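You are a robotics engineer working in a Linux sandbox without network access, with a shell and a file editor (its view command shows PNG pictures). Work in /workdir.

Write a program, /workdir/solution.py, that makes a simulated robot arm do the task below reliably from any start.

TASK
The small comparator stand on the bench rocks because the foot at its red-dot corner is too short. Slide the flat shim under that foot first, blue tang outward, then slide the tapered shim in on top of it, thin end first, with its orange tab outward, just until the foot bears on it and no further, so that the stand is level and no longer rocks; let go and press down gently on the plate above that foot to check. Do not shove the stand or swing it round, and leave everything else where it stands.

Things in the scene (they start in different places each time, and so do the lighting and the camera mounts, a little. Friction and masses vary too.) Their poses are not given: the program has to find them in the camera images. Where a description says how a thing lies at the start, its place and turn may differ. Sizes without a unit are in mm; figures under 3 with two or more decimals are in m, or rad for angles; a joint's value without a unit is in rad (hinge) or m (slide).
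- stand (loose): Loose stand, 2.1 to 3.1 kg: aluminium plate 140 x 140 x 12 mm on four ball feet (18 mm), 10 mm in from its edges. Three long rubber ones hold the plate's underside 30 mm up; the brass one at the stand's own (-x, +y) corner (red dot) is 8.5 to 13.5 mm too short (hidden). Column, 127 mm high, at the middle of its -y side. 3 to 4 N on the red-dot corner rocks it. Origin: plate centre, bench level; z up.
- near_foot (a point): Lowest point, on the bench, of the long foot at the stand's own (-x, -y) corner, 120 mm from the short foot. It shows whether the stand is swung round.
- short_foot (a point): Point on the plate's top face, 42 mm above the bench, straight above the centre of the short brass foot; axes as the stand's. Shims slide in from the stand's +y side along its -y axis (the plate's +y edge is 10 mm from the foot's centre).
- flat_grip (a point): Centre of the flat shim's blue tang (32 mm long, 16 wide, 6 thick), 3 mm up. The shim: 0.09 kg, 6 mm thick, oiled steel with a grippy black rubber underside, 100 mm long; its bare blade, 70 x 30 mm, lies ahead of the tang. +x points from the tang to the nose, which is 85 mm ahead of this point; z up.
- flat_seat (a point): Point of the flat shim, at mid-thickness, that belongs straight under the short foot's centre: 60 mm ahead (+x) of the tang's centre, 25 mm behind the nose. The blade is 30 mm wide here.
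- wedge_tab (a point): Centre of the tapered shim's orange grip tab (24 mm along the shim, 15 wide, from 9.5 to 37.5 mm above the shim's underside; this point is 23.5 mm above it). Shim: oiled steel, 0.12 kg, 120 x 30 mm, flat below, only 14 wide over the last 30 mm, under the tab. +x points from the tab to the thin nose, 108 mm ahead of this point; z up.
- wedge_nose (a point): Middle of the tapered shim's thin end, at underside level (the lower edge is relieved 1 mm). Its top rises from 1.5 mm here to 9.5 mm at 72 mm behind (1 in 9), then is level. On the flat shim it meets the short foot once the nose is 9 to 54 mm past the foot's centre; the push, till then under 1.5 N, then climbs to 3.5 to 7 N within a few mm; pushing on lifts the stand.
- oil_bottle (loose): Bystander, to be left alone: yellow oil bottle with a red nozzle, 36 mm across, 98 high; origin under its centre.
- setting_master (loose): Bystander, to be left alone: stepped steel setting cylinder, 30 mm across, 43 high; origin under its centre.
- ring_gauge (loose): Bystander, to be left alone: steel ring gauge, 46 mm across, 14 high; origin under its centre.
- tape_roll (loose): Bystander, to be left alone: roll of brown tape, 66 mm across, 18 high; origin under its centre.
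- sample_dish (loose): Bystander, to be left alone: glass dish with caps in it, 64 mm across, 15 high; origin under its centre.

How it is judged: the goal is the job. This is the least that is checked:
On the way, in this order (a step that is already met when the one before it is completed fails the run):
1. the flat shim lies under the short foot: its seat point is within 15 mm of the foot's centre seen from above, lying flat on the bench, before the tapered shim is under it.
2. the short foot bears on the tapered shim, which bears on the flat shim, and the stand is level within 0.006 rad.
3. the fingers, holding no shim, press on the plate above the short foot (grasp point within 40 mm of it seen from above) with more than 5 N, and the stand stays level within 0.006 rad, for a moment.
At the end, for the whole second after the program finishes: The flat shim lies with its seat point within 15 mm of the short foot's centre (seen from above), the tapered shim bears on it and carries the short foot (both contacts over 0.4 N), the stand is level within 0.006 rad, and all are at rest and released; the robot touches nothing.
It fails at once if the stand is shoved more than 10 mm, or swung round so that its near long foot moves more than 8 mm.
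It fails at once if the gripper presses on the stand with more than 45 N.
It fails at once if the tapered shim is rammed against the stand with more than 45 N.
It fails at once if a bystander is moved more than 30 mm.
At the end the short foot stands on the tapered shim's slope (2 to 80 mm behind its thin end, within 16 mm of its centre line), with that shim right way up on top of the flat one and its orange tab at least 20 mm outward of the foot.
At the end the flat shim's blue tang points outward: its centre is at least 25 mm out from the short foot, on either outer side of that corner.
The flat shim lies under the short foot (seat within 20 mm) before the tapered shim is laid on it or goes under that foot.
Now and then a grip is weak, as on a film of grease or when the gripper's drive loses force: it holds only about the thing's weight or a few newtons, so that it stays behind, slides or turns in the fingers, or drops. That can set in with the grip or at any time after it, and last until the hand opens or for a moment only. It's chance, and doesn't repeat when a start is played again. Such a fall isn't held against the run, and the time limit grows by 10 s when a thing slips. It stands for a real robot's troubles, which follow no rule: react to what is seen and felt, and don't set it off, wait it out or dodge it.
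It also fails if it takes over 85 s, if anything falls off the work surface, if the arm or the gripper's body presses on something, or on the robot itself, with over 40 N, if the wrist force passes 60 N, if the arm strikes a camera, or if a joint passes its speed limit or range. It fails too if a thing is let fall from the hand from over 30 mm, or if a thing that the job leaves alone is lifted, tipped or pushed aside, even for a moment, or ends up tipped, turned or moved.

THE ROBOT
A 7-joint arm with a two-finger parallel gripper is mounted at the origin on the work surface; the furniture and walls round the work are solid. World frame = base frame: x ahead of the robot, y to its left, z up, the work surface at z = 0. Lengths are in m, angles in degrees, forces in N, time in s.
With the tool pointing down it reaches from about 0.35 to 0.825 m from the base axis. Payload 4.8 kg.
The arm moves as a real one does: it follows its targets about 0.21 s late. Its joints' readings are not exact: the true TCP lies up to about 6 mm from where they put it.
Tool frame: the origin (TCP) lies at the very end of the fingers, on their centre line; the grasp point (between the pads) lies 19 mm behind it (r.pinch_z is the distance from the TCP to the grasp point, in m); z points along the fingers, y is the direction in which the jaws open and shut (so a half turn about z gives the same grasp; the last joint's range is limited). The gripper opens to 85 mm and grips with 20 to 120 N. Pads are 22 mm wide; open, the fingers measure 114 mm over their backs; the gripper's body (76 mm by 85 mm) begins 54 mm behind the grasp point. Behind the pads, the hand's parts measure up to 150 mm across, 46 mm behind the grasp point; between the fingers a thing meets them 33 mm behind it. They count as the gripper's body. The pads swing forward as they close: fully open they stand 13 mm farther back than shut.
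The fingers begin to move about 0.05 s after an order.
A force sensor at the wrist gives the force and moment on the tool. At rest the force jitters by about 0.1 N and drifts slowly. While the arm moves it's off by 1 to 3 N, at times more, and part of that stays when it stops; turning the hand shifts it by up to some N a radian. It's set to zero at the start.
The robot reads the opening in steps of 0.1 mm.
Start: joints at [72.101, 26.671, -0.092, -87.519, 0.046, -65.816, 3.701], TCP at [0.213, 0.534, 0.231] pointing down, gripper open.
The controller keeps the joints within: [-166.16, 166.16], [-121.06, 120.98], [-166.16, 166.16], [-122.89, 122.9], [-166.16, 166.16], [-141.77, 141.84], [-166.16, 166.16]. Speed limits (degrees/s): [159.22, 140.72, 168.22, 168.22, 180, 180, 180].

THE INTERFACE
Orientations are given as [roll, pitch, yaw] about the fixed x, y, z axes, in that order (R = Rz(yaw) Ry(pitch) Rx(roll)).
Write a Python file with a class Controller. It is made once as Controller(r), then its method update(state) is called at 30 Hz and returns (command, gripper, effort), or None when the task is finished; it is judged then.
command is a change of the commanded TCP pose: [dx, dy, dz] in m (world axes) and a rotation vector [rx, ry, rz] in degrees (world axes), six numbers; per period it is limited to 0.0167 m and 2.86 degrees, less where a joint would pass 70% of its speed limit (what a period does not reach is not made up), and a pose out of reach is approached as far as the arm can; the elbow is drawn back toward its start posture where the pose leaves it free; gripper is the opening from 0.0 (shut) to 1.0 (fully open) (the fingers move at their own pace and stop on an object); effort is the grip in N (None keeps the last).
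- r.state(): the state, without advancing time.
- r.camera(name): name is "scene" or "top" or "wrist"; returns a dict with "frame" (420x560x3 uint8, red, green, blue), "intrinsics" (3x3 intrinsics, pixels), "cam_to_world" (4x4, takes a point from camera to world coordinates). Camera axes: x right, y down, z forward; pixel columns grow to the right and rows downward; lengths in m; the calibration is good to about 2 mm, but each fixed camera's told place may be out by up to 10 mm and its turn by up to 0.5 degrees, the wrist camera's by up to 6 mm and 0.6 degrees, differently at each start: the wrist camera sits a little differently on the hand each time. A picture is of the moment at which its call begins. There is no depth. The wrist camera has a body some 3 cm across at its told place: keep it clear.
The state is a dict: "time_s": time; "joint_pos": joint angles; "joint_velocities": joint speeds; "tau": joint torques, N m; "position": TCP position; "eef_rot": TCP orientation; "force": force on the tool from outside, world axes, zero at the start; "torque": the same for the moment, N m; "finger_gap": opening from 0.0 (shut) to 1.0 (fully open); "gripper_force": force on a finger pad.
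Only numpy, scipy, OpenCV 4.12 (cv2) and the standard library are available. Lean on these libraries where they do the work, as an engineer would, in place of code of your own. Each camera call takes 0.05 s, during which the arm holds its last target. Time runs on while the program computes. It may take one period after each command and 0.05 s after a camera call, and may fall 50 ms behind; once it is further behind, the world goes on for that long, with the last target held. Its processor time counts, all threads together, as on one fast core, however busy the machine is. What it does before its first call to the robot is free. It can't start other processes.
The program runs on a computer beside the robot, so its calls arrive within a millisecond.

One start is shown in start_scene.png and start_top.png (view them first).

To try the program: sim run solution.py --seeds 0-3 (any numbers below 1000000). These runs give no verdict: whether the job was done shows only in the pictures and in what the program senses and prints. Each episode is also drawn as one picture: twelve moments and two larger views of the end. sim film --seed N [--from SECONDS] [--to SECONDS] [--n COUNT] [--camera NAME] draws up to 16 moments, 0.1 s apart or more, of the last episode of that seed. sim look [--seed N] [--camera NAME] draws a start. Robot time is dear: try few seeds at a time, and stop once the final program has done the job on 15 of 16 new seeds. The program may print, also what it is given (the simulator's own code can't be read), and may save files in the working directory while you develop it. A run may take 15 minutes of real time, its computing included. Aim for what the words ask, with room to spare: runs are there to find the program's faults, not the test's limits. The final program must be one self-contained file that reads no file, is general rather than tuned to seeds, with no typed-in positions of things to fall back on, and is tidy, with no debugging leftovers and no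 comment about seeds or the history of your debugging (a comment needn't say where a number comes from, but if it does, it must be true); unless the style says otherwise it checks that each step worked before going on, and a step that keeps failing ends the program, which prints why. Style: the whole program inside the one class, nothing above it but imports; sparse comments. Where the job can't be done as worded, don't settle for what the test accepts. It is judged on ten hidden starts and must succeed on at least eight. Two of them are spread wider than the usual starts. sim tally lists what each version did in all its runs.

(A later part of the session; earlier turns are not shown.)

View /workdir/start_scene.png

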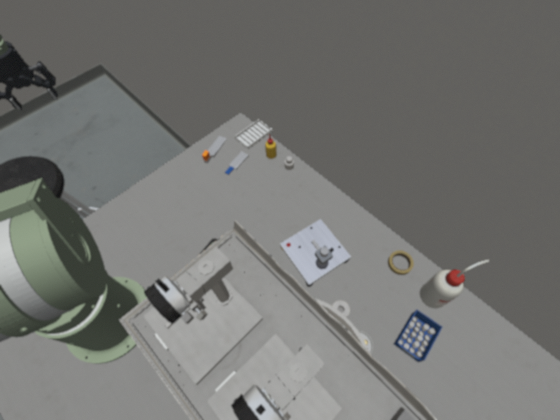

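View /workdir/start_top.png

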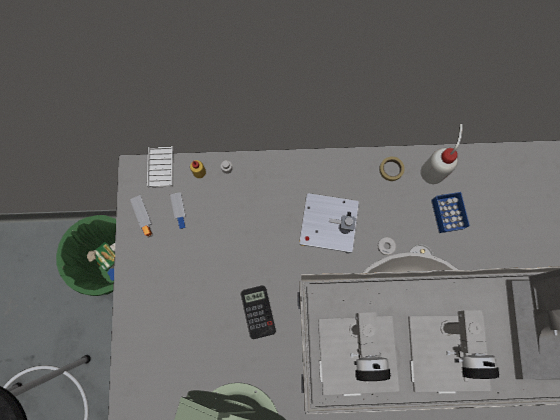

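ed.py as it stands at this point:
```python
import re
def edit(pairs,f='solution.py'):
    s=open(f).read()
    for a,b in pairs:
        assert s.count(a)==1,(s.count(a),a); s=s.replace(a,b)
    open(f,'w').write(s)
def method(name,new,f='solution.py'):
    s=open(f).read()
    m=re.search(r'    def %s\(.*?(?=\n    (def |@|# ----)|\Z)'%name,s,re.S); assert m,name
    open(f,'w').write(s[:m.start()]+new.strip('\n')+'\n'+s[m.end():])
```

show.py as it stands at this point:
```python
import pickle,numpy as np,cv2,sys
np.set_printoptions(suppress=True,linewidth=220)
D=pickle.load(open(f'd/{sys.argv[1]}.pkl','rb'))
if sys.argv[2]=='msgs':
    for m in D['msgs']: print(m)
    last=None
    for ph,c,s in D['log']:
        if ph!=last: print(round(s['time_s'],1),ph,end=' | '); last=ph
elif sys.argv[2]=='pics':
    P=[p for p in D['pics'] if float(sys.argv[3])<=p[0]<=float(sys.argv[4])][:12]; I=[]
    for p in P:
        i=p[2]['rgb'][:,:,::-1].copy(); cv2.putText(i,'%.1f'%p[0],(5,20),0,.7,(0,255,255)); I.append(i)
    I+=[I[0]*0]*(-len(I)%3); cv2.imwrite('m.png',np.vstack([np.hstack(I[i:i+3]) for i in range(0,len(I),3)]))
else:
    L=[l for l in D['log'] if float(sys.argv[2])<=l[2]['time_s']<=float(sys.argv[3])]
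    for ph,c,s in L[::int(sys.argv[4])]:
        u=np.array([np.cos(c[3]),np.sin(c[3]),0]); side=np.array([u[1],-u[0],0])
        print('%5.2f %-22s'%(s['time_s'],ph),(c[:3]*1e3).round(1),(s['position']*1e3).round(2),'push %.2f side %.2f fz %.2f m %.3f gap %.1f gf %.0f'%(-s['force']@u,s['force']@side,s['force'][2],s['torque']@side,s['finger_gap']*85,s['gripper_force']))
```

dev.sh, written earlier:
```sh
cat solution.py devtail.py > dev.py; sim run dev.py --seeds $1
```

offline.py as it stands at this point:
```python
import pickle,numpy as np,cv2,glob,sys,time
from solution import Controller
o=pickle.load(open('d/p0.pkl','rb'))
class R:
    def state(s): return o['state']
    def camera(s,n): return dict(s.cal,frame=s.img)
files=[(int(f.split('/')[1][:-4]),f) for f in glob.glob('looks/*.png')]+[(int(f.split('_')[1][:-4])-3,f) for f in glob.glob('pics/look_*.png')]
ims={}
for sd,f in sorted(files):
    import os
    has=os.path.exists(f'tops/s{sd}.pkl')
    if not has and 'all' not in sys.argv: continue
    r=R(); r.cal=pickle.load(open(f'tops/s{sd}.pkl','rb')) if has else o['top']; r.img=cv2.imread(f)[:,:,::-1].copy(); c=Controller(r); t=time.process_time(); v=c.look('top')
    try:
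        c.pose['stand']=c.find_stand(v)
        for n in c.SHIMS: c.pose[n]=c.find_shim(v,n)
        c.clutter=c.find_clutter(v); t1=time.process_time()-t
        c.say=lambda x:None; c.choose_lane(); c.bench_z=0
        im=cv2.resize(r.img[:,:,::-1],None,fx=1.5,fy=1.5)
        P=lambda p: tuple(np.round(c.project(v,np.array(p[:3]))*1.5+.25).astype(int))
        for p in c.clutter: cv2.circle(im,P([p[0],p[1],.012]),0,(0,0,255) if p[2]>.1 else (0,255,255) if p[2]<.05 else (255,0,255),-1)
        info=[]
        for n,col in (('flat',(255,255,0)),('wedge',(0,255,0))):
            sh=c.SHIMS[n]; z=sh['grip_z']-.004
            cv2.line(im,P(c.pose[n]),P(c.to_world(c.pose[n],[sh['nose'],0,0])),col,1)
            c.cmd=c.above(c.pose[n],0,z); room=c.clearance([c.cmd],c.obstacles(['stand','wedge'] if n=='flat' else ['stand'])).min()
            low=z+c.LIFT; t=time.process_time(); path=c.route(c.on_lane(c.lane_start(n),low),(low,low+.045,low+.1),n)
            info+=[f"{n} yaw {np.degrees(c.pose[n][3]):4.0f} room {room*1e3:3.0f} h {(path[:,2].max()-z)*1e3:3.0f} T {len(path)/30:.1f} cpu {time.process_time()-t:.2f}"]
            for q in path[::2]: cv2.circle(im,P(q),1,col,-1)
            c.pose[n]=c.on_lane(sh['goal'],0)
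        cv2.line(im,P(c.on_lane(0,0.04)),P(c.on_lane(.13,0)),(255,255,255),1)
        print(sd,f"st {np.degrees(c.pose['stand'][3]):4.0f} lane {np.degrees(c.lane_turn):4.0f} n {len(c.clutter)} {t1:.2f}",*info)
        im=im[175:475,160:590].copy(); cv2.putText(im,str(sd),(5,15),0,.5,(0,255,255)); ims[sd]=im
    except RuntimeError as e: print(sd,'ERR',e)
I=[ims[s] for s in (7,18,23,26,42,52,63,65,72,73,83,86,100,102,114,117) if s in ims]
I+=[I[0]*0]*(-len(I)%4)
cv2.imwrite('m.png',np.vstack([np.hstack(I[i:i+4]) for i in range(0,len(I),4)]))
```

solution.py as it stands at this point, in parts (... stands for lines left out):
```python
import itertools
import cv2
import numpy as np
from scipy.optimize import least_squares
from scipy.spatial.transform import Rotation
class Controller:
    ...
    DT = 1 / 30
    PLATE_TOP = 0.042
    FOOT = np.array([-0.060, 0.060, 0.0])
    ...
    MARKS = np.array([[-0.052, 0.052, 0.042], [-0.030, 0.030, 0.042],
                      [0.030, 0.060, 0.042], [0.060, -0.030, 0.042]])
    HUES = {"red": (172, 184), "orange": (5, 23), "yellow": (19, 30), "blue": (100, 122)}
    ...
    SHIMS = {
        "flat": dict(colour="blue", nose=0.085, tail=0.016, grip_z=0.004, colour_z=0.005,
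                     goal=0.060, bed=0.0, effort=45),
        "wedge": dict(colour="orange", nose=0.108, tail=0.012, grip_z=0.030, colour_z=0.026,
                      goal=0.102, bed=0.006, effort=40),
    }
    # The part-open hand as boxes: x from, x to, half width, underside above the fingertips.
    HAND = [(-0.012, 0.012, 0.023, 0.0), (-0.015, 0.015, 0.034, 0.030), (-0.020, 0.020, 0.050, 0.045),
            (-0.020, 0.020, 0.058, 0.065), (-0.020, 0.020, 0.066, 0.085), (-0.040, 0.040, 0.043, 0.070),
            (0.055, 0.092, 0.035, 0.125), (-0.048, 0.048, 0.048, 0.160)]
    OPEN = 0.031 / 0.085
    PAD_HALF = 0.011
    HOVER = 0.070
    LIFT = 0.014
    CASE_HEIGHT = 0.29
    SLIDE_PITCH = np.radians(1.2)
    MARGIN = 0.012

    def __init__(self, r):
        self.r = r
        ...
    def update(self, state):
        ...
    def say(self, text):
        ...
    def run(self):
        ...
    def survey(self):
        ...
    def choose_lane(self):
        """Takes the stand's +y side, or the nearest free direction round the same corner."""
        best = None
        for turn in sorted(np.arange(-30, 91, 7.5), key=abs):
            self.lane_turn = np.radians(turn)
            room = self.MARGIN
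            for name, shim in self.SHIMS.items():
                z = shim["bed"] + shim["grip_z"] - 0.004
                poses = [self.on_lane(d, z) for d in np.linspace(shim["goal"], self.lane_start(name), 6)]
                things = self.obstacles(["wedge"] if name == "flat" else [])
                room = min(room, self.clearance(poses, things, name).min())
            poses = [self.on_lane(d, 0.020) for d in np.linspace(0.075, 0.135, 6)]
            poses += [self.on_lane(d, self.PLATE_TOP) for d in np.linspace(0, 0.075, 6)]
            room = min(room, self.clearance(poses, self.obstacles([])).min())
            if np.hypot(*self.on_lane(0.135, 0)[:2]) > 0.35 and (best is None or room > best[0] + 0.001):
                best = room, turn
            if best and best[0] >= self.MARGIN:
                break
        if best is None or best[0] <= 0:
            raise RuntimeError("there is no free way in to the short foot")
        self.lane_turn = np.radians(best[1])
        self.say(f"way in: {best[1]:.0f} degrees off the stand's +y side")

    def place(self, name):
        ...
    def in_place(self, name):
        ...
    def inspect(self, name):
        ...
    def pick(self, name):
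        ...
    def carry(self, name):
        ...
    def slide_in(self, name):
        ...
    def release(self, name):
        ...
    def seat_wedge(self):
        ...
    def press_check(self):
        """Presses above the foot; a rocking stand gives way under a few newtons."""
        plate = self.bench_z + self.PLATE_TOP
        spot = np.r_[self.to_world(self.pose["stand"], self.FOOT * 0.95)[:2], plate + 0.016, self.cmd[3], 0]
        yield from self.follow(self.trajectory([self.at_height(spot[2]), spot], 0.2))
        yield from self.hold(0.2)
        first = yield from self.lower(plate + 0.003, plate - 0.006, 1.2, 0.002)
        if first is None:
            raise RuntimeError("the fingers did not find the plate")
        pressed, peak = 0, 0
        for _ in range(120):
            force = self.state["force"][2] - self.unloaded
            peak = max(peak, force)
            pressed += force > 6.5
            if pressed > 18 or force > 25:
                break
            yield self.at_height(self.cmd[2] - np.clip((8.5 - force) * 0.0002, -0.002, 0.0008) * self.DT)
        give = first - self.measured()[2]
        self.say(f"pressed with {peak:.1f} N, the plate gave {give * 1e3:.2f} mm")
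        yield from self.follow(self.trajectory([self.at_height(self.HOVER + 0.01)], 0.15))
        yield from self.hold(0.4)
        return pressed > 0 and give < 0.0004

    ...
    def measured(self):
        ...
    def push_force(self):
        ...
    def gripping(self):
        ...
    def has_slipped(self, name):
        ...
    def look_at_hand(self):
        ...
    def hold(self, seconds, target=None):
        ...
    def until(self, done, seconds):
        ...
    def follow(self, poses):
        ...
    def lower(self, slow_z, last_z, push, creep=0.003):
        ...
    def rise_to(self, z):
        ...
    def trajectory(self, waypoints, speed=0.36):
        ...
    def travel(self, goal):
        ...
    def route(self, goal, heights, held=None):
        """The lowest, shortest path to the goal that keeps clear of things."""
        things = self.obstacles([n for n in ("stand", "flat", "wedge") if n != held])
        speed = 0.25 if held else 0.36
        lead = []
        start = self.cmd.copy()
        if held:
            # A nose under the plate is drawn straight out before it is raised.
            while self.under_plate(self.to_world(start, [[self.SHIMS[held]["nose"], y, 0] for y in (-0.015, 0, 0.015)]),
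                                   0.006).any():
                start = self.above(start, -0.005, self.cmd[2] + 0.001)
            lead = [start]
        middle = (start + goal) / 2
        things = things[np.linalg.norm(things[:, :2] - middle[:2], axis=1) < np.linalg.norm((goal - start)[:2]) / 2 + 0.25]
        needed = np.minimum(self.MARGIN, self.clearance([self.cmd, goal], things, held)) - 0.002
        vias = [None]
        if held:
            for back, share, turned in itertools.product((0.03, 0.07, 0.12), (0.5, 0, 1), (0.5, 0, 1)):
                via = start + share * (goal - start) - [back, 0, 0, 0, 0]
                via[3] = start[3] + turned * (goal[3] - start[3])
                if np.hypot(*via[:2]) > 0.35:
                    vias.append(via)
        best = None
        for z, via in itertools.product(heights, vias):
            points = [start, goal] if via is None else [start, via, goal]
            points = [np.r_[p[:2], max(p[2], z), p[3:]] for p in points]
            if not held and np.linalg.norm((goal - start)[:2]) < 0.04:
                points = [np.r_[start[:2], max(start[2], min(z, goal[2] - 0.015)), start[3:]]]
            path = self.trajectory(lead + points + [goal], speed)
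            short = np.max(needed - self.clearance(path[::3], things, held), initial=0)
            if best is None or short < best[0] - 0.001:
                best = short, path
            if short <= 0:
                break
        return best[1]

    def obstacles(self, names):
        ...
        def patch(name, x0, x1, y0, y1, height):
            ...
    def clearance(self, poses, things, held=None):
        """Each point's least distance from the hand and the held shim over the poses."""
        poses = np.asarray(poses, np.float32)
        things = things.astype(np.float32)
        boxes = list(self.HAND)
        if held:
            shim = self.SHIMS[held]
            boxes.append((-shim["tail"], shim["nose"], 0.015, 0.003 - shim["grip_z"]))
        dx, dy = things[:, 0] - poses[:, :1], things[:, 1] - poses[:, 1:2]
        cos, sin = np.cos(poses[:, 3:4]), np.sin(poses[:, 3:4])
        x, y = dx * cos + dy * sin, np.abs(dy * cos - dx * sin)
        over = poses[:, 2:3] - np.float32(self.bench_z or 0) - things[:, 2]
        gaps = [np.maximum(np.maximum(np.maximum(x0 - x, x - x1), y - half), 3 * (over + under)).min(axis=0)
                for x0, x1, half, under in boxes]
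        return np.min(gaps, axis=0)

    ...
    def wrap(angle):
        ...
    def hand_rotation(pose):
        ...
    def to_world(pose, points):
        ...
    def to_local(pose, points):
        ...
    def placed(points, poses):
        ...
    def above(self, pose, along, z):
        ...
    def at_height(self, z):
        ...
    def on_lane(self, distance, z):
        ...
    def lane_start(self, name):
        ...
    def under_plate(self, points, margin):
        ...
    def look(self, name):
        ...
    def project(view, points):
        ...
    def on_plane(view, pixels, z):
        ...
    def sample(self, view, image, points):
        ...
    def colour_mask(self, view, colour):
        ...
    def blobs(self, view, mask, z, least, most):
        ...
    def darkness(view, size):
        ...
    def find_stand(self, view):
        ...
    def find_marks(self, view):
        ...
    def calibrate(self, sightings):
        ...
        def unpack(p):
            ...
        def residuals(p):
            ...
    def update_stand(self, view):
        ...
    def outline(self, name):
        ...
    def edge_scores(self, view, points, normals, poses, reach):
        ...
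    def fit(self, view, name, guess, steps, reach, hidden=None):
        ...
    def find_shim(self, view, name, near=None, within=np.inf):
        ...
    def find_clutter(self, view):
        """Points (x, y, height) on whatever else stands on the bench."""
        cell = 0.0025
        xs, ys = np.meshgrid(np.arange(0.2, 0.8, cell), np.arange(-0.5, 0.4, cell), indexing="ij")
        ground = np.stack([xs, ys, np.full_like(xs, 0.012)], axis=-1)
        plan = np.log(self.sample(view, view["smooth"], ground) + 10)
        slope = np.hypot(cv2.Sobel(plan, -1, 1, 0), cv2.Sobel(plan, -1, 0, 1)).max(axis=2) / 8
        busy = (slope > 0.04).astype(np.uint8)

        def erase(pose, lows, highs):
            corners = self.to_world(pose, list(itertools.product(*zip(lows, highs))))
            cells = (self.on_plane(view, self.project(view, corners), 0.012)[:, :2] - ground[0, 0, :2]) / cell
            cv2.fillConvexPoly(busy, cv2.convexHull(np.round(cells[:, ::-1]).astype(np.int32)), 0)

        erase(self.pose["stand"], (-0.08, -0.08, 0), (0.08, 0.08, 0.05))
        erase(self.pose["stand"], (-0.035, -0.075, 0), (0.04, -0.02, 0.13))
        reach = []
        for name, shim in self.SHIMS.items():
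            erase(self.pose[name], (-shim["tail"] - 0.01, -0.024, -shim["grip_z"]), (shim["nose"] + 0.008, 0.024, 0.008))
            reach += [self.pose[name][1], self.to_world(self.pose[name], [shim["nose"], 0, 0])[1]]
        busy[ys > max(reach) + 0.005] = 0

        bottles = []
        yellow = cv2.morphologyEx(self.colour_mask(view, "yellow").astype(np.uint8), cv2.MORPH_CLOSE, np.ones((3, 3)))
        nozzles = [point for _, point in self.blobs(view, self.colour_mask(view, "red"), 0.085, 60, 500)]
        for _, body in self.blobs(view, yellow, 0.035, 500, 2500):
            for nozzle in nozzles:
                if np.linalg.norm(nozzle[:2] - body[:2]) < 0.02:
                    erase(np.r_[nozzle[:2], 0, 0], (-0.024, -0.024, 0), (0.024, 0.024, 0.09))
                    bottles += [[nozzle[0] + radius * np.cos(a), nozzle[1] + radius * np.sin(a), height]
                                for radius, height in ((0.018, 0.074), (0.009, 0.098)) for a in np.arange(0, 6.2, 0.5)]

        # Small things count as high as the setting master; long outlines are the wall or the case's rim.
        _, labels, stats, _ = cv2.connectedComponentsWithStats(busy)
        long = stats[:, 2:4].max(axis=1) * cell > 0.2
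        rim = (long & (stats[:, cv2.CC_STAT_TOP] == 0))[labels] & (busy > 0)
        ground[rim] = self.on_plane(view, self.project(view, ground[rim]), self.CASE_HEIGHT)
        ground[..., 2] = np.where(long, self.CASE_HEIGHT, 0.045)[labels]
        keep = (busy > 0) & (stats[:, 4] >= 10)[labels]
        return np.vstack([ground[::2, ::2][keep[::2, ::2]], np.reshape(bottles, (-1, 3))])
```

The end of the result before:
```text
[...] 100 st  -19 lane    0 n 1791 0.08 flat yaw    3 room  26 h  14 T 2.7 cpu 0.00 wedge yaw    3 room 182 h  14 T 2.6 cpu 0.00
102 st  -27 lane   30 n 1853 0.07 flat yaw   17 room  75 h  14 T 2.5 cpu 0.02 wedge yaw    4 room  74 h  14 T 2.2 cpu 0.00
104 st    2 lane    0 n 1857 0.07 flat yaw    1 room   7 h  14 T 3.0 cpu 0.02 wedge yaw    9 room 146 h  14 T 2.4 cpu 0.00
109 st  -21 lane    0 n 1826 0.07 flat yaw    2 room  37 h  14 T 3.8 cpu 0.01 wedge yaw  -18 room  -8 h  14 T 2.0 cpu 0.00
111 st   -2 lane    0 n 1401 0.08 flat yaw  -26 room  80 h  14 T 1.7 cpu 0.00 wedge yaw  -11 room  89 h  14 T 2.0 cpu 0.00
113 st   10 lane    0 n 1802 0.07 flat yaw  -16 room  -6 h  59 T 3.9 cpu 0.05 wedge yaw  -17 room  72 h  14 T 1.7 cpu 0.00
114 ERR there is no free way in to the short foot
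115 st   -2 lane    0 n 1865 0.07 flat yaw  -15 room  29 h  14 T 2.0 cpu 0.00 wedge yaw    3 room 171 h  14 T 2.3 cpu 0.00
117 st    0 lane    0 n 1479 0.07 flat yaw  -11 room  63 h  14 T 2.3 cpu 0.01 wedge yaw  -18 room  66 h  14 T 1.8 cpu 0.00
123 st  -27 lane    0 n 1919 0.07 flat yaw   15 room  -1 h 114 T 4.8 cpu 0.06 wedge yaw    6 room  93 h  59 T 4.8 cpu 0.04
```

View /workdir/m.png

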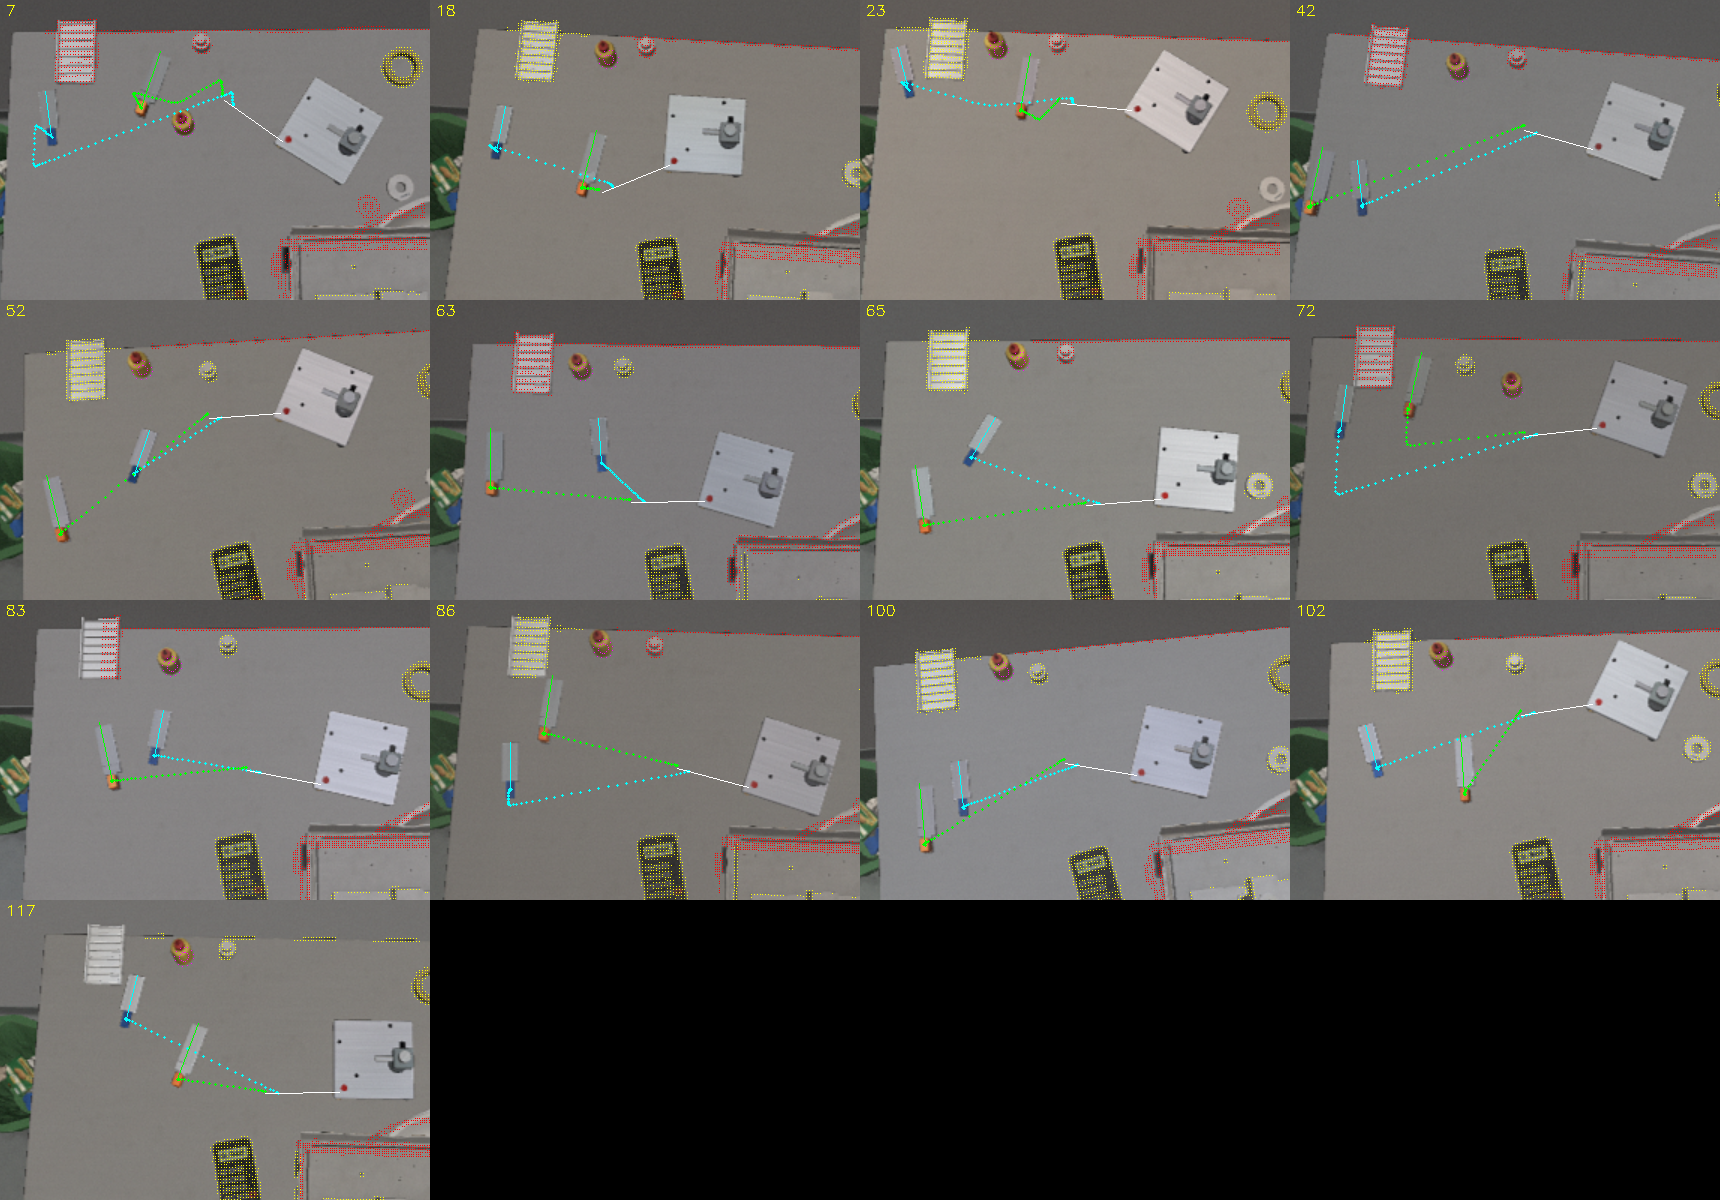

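```bash
cd /workdir; python3 - <<'E'
from ed import *
edit([("            poses += [self.on_lane(d, self.PLATE_TOP) for d in np.linspace(0, 0.075, 6)]\n",""),
("LIFT = 0.014","LIFT = 0.018"),("3 * (over + under)","1.5 * (over + under)"),
('''        yield from self.follow(self.trajectory([self.at_height(spot[2]), spot], 0.2))
''','''        things = self.obstacles([])
        options = []
        for turn in np.radians([0, 25, -25, 50, -50, 75, -75]):
            path = self.trajectory([self.at_height(spot[2]), spot + [0, 0, 0, turn, 0]], 0.2)
            room = min(self.clearance(path[::3], things).min(), self.MARGIN) - 0.002 * abs(turn)
            options.append((room, path))
        yield from self.follow(max(options, key=lambda option: option[0])[1])
'''),
('''        vias = [None]
        if held:
            for back, share, turned in itertools.product((0.03, 0.07, 0.12), (0.5, 0, 1), (0.5, 0, 1)):
                via = start + share * (goal - start) - [back, 0, 0, 0, 0]
                via[3] = start[3] + turned * (goal[3] - start[3])
                if np.hypot(*via[:2]) > 0.35:
                    vias.append(via)
''','''        detours = [[]]
        if held:
            for back, shares, turned in itertools.product((0.03, 0.07, 0.12, 0.17), ([0.5], [0], [1], [0, 1]), (0.5, 0, 1)):
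                vias = start + np.outer(shares, goal - start) - [back, 0, 0, 0, 0]
                vias[:, 3] = start[3] + turned * (goal[3] - start[3])
                if np.hypot(vias[:, 0], vias[:, 1]).min() > 0.35:
                    detours.append(list(vias))
'''),
('''        for z, via in itertools.product(heights, vias):
            points = [start, goal] if via is None else [start, via, goal]
            points = [np.r_[p[:2], max(p[2], z), p[3:]] for p in points]
''','''        for z, vias in itertools.product(heights, detours):
            points = [np.r_[p[:2], max(p[2], z), p[3:]] for p in (start, *vias, goal)]
'''),
('''        # Small things count as high as the setting master; long outlines are the wall or the case's rim.
        _, labels, stats, _ = cv2.connectedComponentsWithStats(busy)
        long = stats[:, 2:4].max(axis=1) * cell > 0.2
        rim = (long & (stats[:, cv2.CC_STAT_TOP] == 0))[labels] & (busy > 0)
        ground[rim] = self.on_plane(view, self.project(view, ground[rim]), self.CASE_HEIGHT)
        ground[..., 2] = np.where(long, self.CASE_HEIGHT, 0.045)[labels]
        keep = (busy > 0) & (stats[:, 4] >= 10)[labels]
''','''        # Small things count as high as the setting master. The long outline beside the robot
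        # is the case's rim, and the long edge beyond the stand is the wall.
        _, labels, stats, _ = cv2.connectedComponentsWithStats(busy)
        keep = (busy > 0) & (stats[:, cv2.CC_STAT_AREA] >= 10)[labels]
        rim = keep & ((stats[:, cv2.CC_STAT_WIDTH] * cell > 0.2) & (stats[:, cv2.CC_STAT_TOP] == 0))[labels]
        rim[rim.sum(axis=1).argmax() + 12:] = False
        tall = self.on_plane(view, self.project(view, ground[rim]), self.CASE_HEIGHT)
        ground[..., 2] = 0.045
        ground[rim] = tall
        wall = np.argmax(np.median(slope, axis=1) * (xs[:, 0] > self.pose["stand"][0] + 0.06)) // 2 * 2
        keep[wall], ground[wall, :, 2] = True, 1.0
'''),
])
edit([("(7,18,23,26,42,52,63,65,72,73,83,86,100,102,114,117)","(7,12,23,26,31,52,63,65,72,73,113,123,90,102,114,117)")],'offline.py')
E
OMP_NUM_THREADS=1 python3 offline.py
```

View /workdir/m.png

```bash
cd /workdir; sh dev.sh 0; python3 show.py 03a2822f msgs
```

```text
6 st    3 lane   22 n 1919 0.09 flat yaw    3 room  94 h  18 T 1.8 cpu 0.00 wedge yaw  -25 room  14 h  18 T 2.7 cpu 0.01
7 st  -32 lane  -15 n 1915 0.07 flat yaw   10 room  43 h  63 T 5.4 cpu 0.07 wedge yaw  -18 room  14 h  63 T 3.5 cpu 0.03
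12 st   -7 lane   90 n 1818 0.07 flat yaw   15 room  17 h  63 T 3.6 cpu 0.03 wedge yaw   -9 room  54 h  18 T 1.3 cpu 0.00
18 st    0 lane   22 n 1997 0.07 flat yaw   -4 room  92 h  63 T 2.5 cpu 0.02 wedge yaw   -9 room  65 h  18 T 1.6 cpu 0.00
23 st  -31 lane    7 n 1907 0.07 flat yaw   18 room   0 h  63 T 4.6 cpu 0.04 wedge yaw   -7 room  47 h  18 T 2.3 cpu 0.00
24 st    9 lane    0 n 1893 0.07 flat yaw    8 room  39 h  18 T 2.2 cpu 0.00 wedge yaw   -2 room  93 h  18 T 2.2 cpu 0.00
26 st   12 lane  -22 n 1835 0.07 flat yaw    0 room  75 h  18 T 4.1 cpu 0.01 wedge yaw   17 room  93 h  18 T 2.8 cpu 0.00
31 st   10 lane   22 n 2038 0.09 flat yaw   -7 room  56 h  18 T 3.3 cpu 0.01 wedge yaw   -5 room  16 h 118 T 2.4 cpu 0.03
32 st  -13 lane   53 n 1980 0.07 flat yaw    9 room  23 h  18 T 1.6 cpu 0.00 wedge yaw    5 room  44 h  18 T 2.8 cpu 0.01
34 st   -6 lane    0 n 1845 0.08 flat yaw   -8 room  37 h  18 T 2.7 cpu 0.01 wedge yaw   -2 room 106 h  18 T 2.3 cpu 0.00
42 st  -16 lane    0 n 1828 0.09 flat yaw   13 room  24 h  18 T 2.8 cpu 0.00 wedge yaw   -4 room 159 h  18 T 2.9 cpu 0.00
51 st  -12 lane    0 n 2013 0.07 flat yaw   -5 room  50 h  18 T 2.4 cpu 0.00 wedge yaw    5 room  76 h  18 T 2.6 cpu 0.00
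52 st  -26 lane   22 n 1839 0.07 flat yaw  -21 room  57 h  18 T 1.9 cpu 0.00 wedge yaw   13 room 159 h  18 T 2.6 cpu 0.00
56 st    5 lane    0 n 1941 0.07 flat yaw   -7 room   8 h  18 T 2.3 cpu 0.00 wedge yaw   21 room 116 h  18 T 2.6 cpu 0.00
58 st   13 lane    0 n 1686 0.09 flat yaw  -16 room  26 h  18 T 2.6 cpu 0.01 wedge yaw   12 room  85 h  18 T 2.2 cpu 0.00
61 st   32 lane    0 n 1976 0.07 flat yaw  -14 room  37 h  18 T 1.9 cpu 0.00 wedge yaw   18 room 144 h  18 T 2.0 cpu 0.00
62 st   -5 lane   45 n 1588 0.07 flat yaw    3 room  24 h  63 T 2.2 cpu 0.01 wedge yaw  -18 room  44 h  18 T 1.4 cpu 0.00
63 st  -16 lane    0 n 1803 0.09 flat yaw    7 room  74 h  18 T 2.7 cpu 0.00 wedge yaw    4 room 116 h  18 T 2.6 cpu 0.00
65 st   -6 lane    0 n 2086 0.07 flat yaw  -29 room  36 h  18 T 1.9 cpu 0.00 wedge yaw   11 room 158 h  18 T 2.6 cpu 0.00
72 st  -19 lane   22 n 1800 0.07 flat yaw   -5 room  39 h  18 T 3.5 cpu 0.02 wedge yaw  -10 room  20 h  18 T 2.9 cpu 0.00
73 st   21 lane  -22 n 1991 0.07 flat yaw   33 room  33 h  18 T 3.9 cpu 0.00 wedge yaw  -14 room  62 h  18 T 2.4 cpu 0.00
78 st   11 lane    0 n 2008 0.08 flat yaw   28 room   2 h  18 T 3.0 cpu 0.02 wedge yaw  -13 room  74 h  18 T 1.7 cpu 0.00
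83 st  -13 lane    0 n 1803 0.10 flat yaw   -9 room  25 h  18 T 2.3 cpu 0.00 wedge yaw   14 room 103 h  18 T 2.8 cpu 0.00
86 st  -16 lane    0 n 1743 0.09 flat yaw    5 room  40 h  18 T 3.3 cpu 0.00 wedge yaw   -4 room  76 h  18 T 2.5 cpu 0.00
90 st    0 lane    0 n 1644 0.08 flat yaw  -10 room  34 h  18 T 2.0 cpu 0.00 wedge yaw   17 room 120 h  18 T 2.6 cpu 0.00
100 st  -19 lane    0 n 1839 0.08 flat yaw    3 room  26 h  18 T 2.7 cpu 0.00 wedge yaw    3 room 159 h  18 T 2.7 cpu 0.00
102 st  -27 lane   30 n 1903 0.08 flat yaw   17 room  69 h  18 T 2.5 cpu 0.00 wedge yaw    4 room  69 h  18 T 2.2 cpu 0.00
104 st    2 lane    0 n 1898 0.08 flat yaw    1 room   7 h  18 T 3.1 cpu 0.01 wedge yaw    9 room 138 h  18 T 2.4 cpu 0.00
109 st  -21 lane    0 n 1936 0.08 flat yaw    2 room  37 h  18 T 3.8 cpu 0.01 wedge yaw  -18 room  -5 h  18 T 2.1 cpu 0.00
111 st   -2 lane    0 n 1483 0.08 flat yaw  -26 room  80 h  18 T 1.8 cpu 0.00 wedge yaw  -11 room  80 h  18 T 2.0 cpu 0.00
113 st   10 lane    0 n 1846 0.08 flat yaw  -16 room  16 h  63 T 3.0 cpu 0.03 wedge yaw  -17 room  73 h  18 T 1.7 cpu 0.00
114 st    3 lane  -15 n 1867 0.07 flat yaw    3 room   2 h  18 T 2.5 cpu 0.00 wedge yaw   29 room 110 h  18 T 3.1 cpu 0.00
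115 st   -2 lane    0 n 1927 0.08 flat yaw  -15 room  29 h  18 T 2.0 cpu 0.00 wedge yaw    3 room 159 h  18 T 2.4 cpu 0.00
117 st    0 lane    0 n 1594 0.08 flat yaw  -11 room  41 h  18 T 2.4 cpu 0.00 wedge yaw  -18 room  60 h  18 T 1.9 cpu 0.00
123 st  -27 lane    0 n 1959 0.08 flat yaw   15 room  -1 h  63 T 4.3 cpu 0.04 wedge yaw    6 room 145 h  18 T 3.5 cpu 0.04
```

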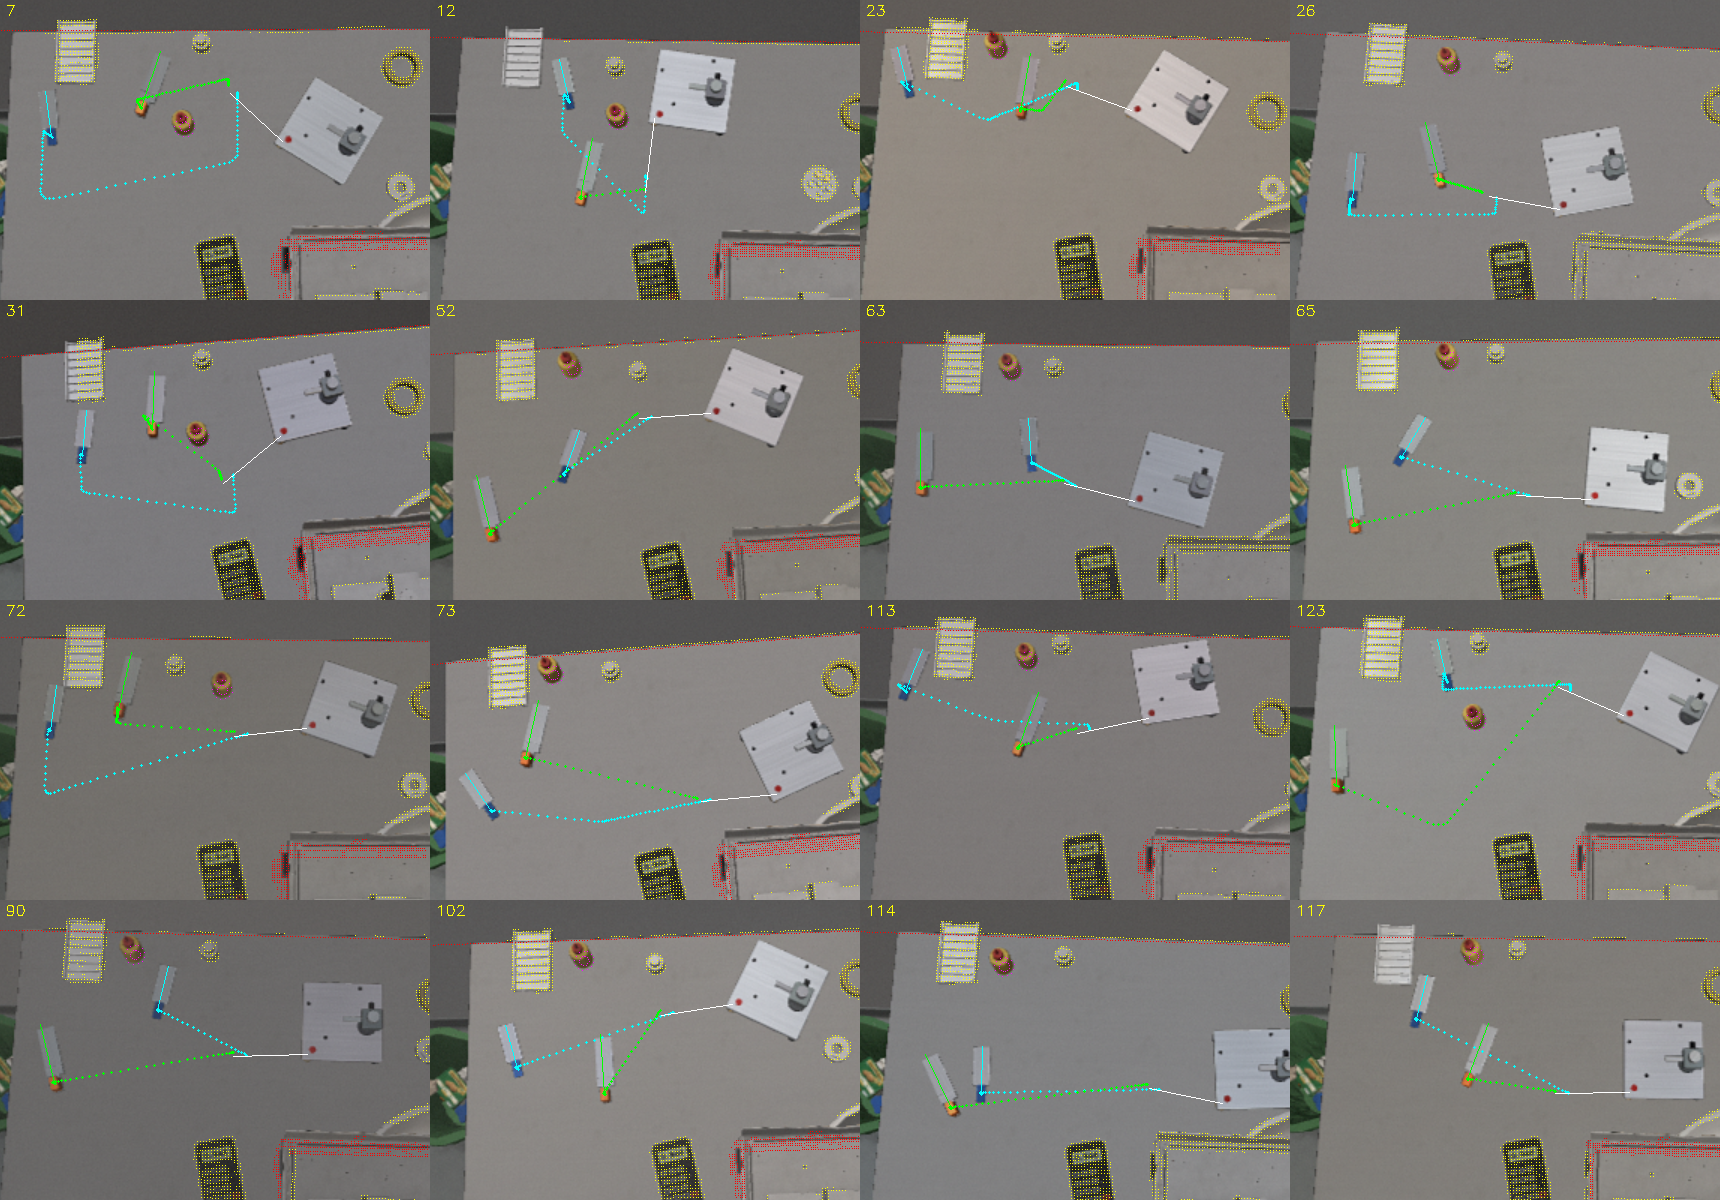

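```text
seed 0: ran (68.87 s)
  peaks (forces smoothed over 0.04 s; joint_speed as a share of its limit): {'wrist_N': 20.55, 'joint_speed': 0.4}
  printed:
    id 03a2822f
    fix [-0.6 -4.3  3.7] [0.07 0.03 0.01] [[0, 1, 2], [0, 1, 2, 3]] stand [ 0.5267 -0.1797  0.     -0.5279  0.    ]
      5.7 s  way in: 0 degrees off the stand's +y side
     15.4 s  flat: slipped while carried
     17.4 s  flat: foot 113.6 mm ahead of the grip, -18.3 mm off the centre line
     26.0 s  flat: nose touch 0.006448224496828508 vs 0.007842279432729577
     29.7 s  flat: foot 59.6 mm ahead of the grip, -1.1 mm off the centre line
     35.9 s  wedge: slipped while carried
     46.9 s  wedge: nose touch 0.035531229096337366 vs 0.03707529465322064
     49.8 s  wedge: foot 103.2 mm ahead of the grip, -0.0 mm off the centre line
     60.5 s  the foot bears with the wedge's nose 41 mm past it
     66.5 s  pressed with 9.7 N, the plate gave 0.20 mm
     67.6 s  done: the stand is firm
seed 0 drawn, picture: /workdir/pics/film_41_0.png
1 run
(12.7, 'flat', array([ 0. , -1.6, -2.4,  6.4,  0. ]), array([0., 0., 0., 0., 0.]), -0.224, 44)
(13.0, 'flat', array([ 0. , -1.6, -2.4,  6.4,  0. ]), array([0., 0., 0., 0., 0.]), -0.224, 44)
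(13.3, 'flat', array([ 0. , -1.6, -2.4,  6.4,  0. ]), array([0., 0., 0., 0., 0.]), -0.232, 44)
(13.7, 'flat', array([ 0. , -1.6, -2.4,  6.4,  0. ]), array([0., 0., 0., 0., 0.]), -0.235, 44)
(14.0, 'flat', array([ 0. , -1.6, -2.4,  6.4,  0. ]), array([0., 0., 0., 0., 0.]), -0.244, 44)
(14.3, 'flat', array([ 0. , -1.6, -2.4,  6.4,  0. ]), array([0., 0., 0., 0., 0.]), -0.264, 44)
(14.6, 'flat', array([ 0. , -1.6, -2.4,  6.4,  0. ]), array([0., 0., 0., 0., 0.]), -0.285, 44)
(14.9, 'flat', array([ 0. , -1.6, -2.4,  6.4,  0. ]), array([0., 0., 0., 0., 0.]), -0.294, 44)
(15.2, 'flat', array([ 0. , -1.6, -2.4,  6.4,  0. ]), array([0., 0., 0., 0., 0.]), -0.304, 44)
(22.1, 'flat', array([-0.4, -1.6, -2.8,  3.2,  0. ]), array([0., 0., 0., 0., 0.]), -0.204, 44)
(22.4, 'flat', array([-0.4, -1.6, -2.8,  3.2,  0. ]), array([0., 0., 0., 0., 0.]), -0.204, 44)
(22.7, 'flat', array([-0.4, -1.6, -2.8,  3.2,  0. ]), array([0., 0., 0., 0., 0.]), -0.211, 44)
(35.3, 'wedge', array([ 0.8, -1.6, -0.4, 12.8,  0. ]), array([0., 0., 0., 0., 0.]), -0.446, 41)
(35.6, 'wedge', array([ 0.8, -1.6, -0.4, 12.8,  0. ]), array([0., 0., 0., 0., 0.]), -0.448, 41)
(35.9, 'wedge', array([ 0.8, -1.6, -0.4, 12.8,  0. ]), array([  0.,   0.,   0.,   0., 150.]), 0.278, 40)
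(40.6, 'wedge', array([-0.4, -2. , -0.8, 12.8,  0. ]), array([0., 0., 0., 0., 0.]), -0.431, 41)
(40.9, 'wedge', array([-0.4, -2. , -0.8, 12.8,  0. ]), array([0., 0., 0., 0., 0.]), -0.452, 41)
(41.2, 'wedge', array([-0.4, -2. , -0.8, 12.8,  0. ]), array([0., 0., 0., 0., 0.]), -0.473, 41)
(41.5, 'wedge', array([-0.4, -2. , -0.8, 12.8,  0. ]), array([0., 0., 0., 0., 0.]), -0.48, 41)
(41.8, 'wedge', array([-0.4, -2. , -0.8, 12.8,  0. ]), array([0., 0., 0., 0., 0.]), -0.478, 41)
(42.1, 'wedge', array([-0.4, -2. , -0.8, 12.8,  0. ]), array([0., 0., 0., 0., 0.]), -0.474, 41)
(42.5, 'wedge', array([-0.4, -2. , -0.8, 12.8,  0. ]), array([0., 0., 0., 0., 0.]), -0.49, 41)
(42.8, 'wedge', array([-0.4, -2. , -0.8, 12.8,  0. ]), array([0., 0., 0., 0., 0.]), -0.502, 41)
(43.1, 'wedge', array([-0.4, -2. , -0.8, 12.8,  0. ]), array([0., 0., 0., 0., 0.]), -0.548, 41)
(43.4, 'wedge', array([-0.4, -2. , -0.8, 12.8,  0. ]), array([0., 0., 0., 0., 0.]), -0.444, 41)
(43.7, 'wedge', array([-0.4, -2. , -0.8, 12.8,  0. ]), array([0., 0., 0., 0., 0.]), -0.401, 41)
0.1  | 0.1 survey/follow | 3.5 survey/hold | 3.9 survey/follow | 5.4 survey/hold | 5.8 place/inspect | 7.3 place/pick | 12.5 place/carry | 15.8 place/release | 16.1 place/inspect | 17.5 place/pick | 21.8 place/carry | 22.9 place/slide_in | 28.1 place/release | 28.3 place/inspect | 33.0 place/pick | 35.0 place/carry | 36.8 place/release | 37.0 place/inspect | 38.3 place/pick | 40.3 place/carry | 44.0 place/slide_in | 48.4 place/release | 48.5 place/inspect | 49.9 seat_wedge/follow | 50.9 seat_wedge/hold | 51.2 seat_wedge | 60.2 seat_wedge/hold | 60.6 press_check/follow | 61.9 press_check/hold | 62.1 press_check/lower | 65.9 press_check | 66.6 press_check/follow | 67.2 press_check/hold |
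```

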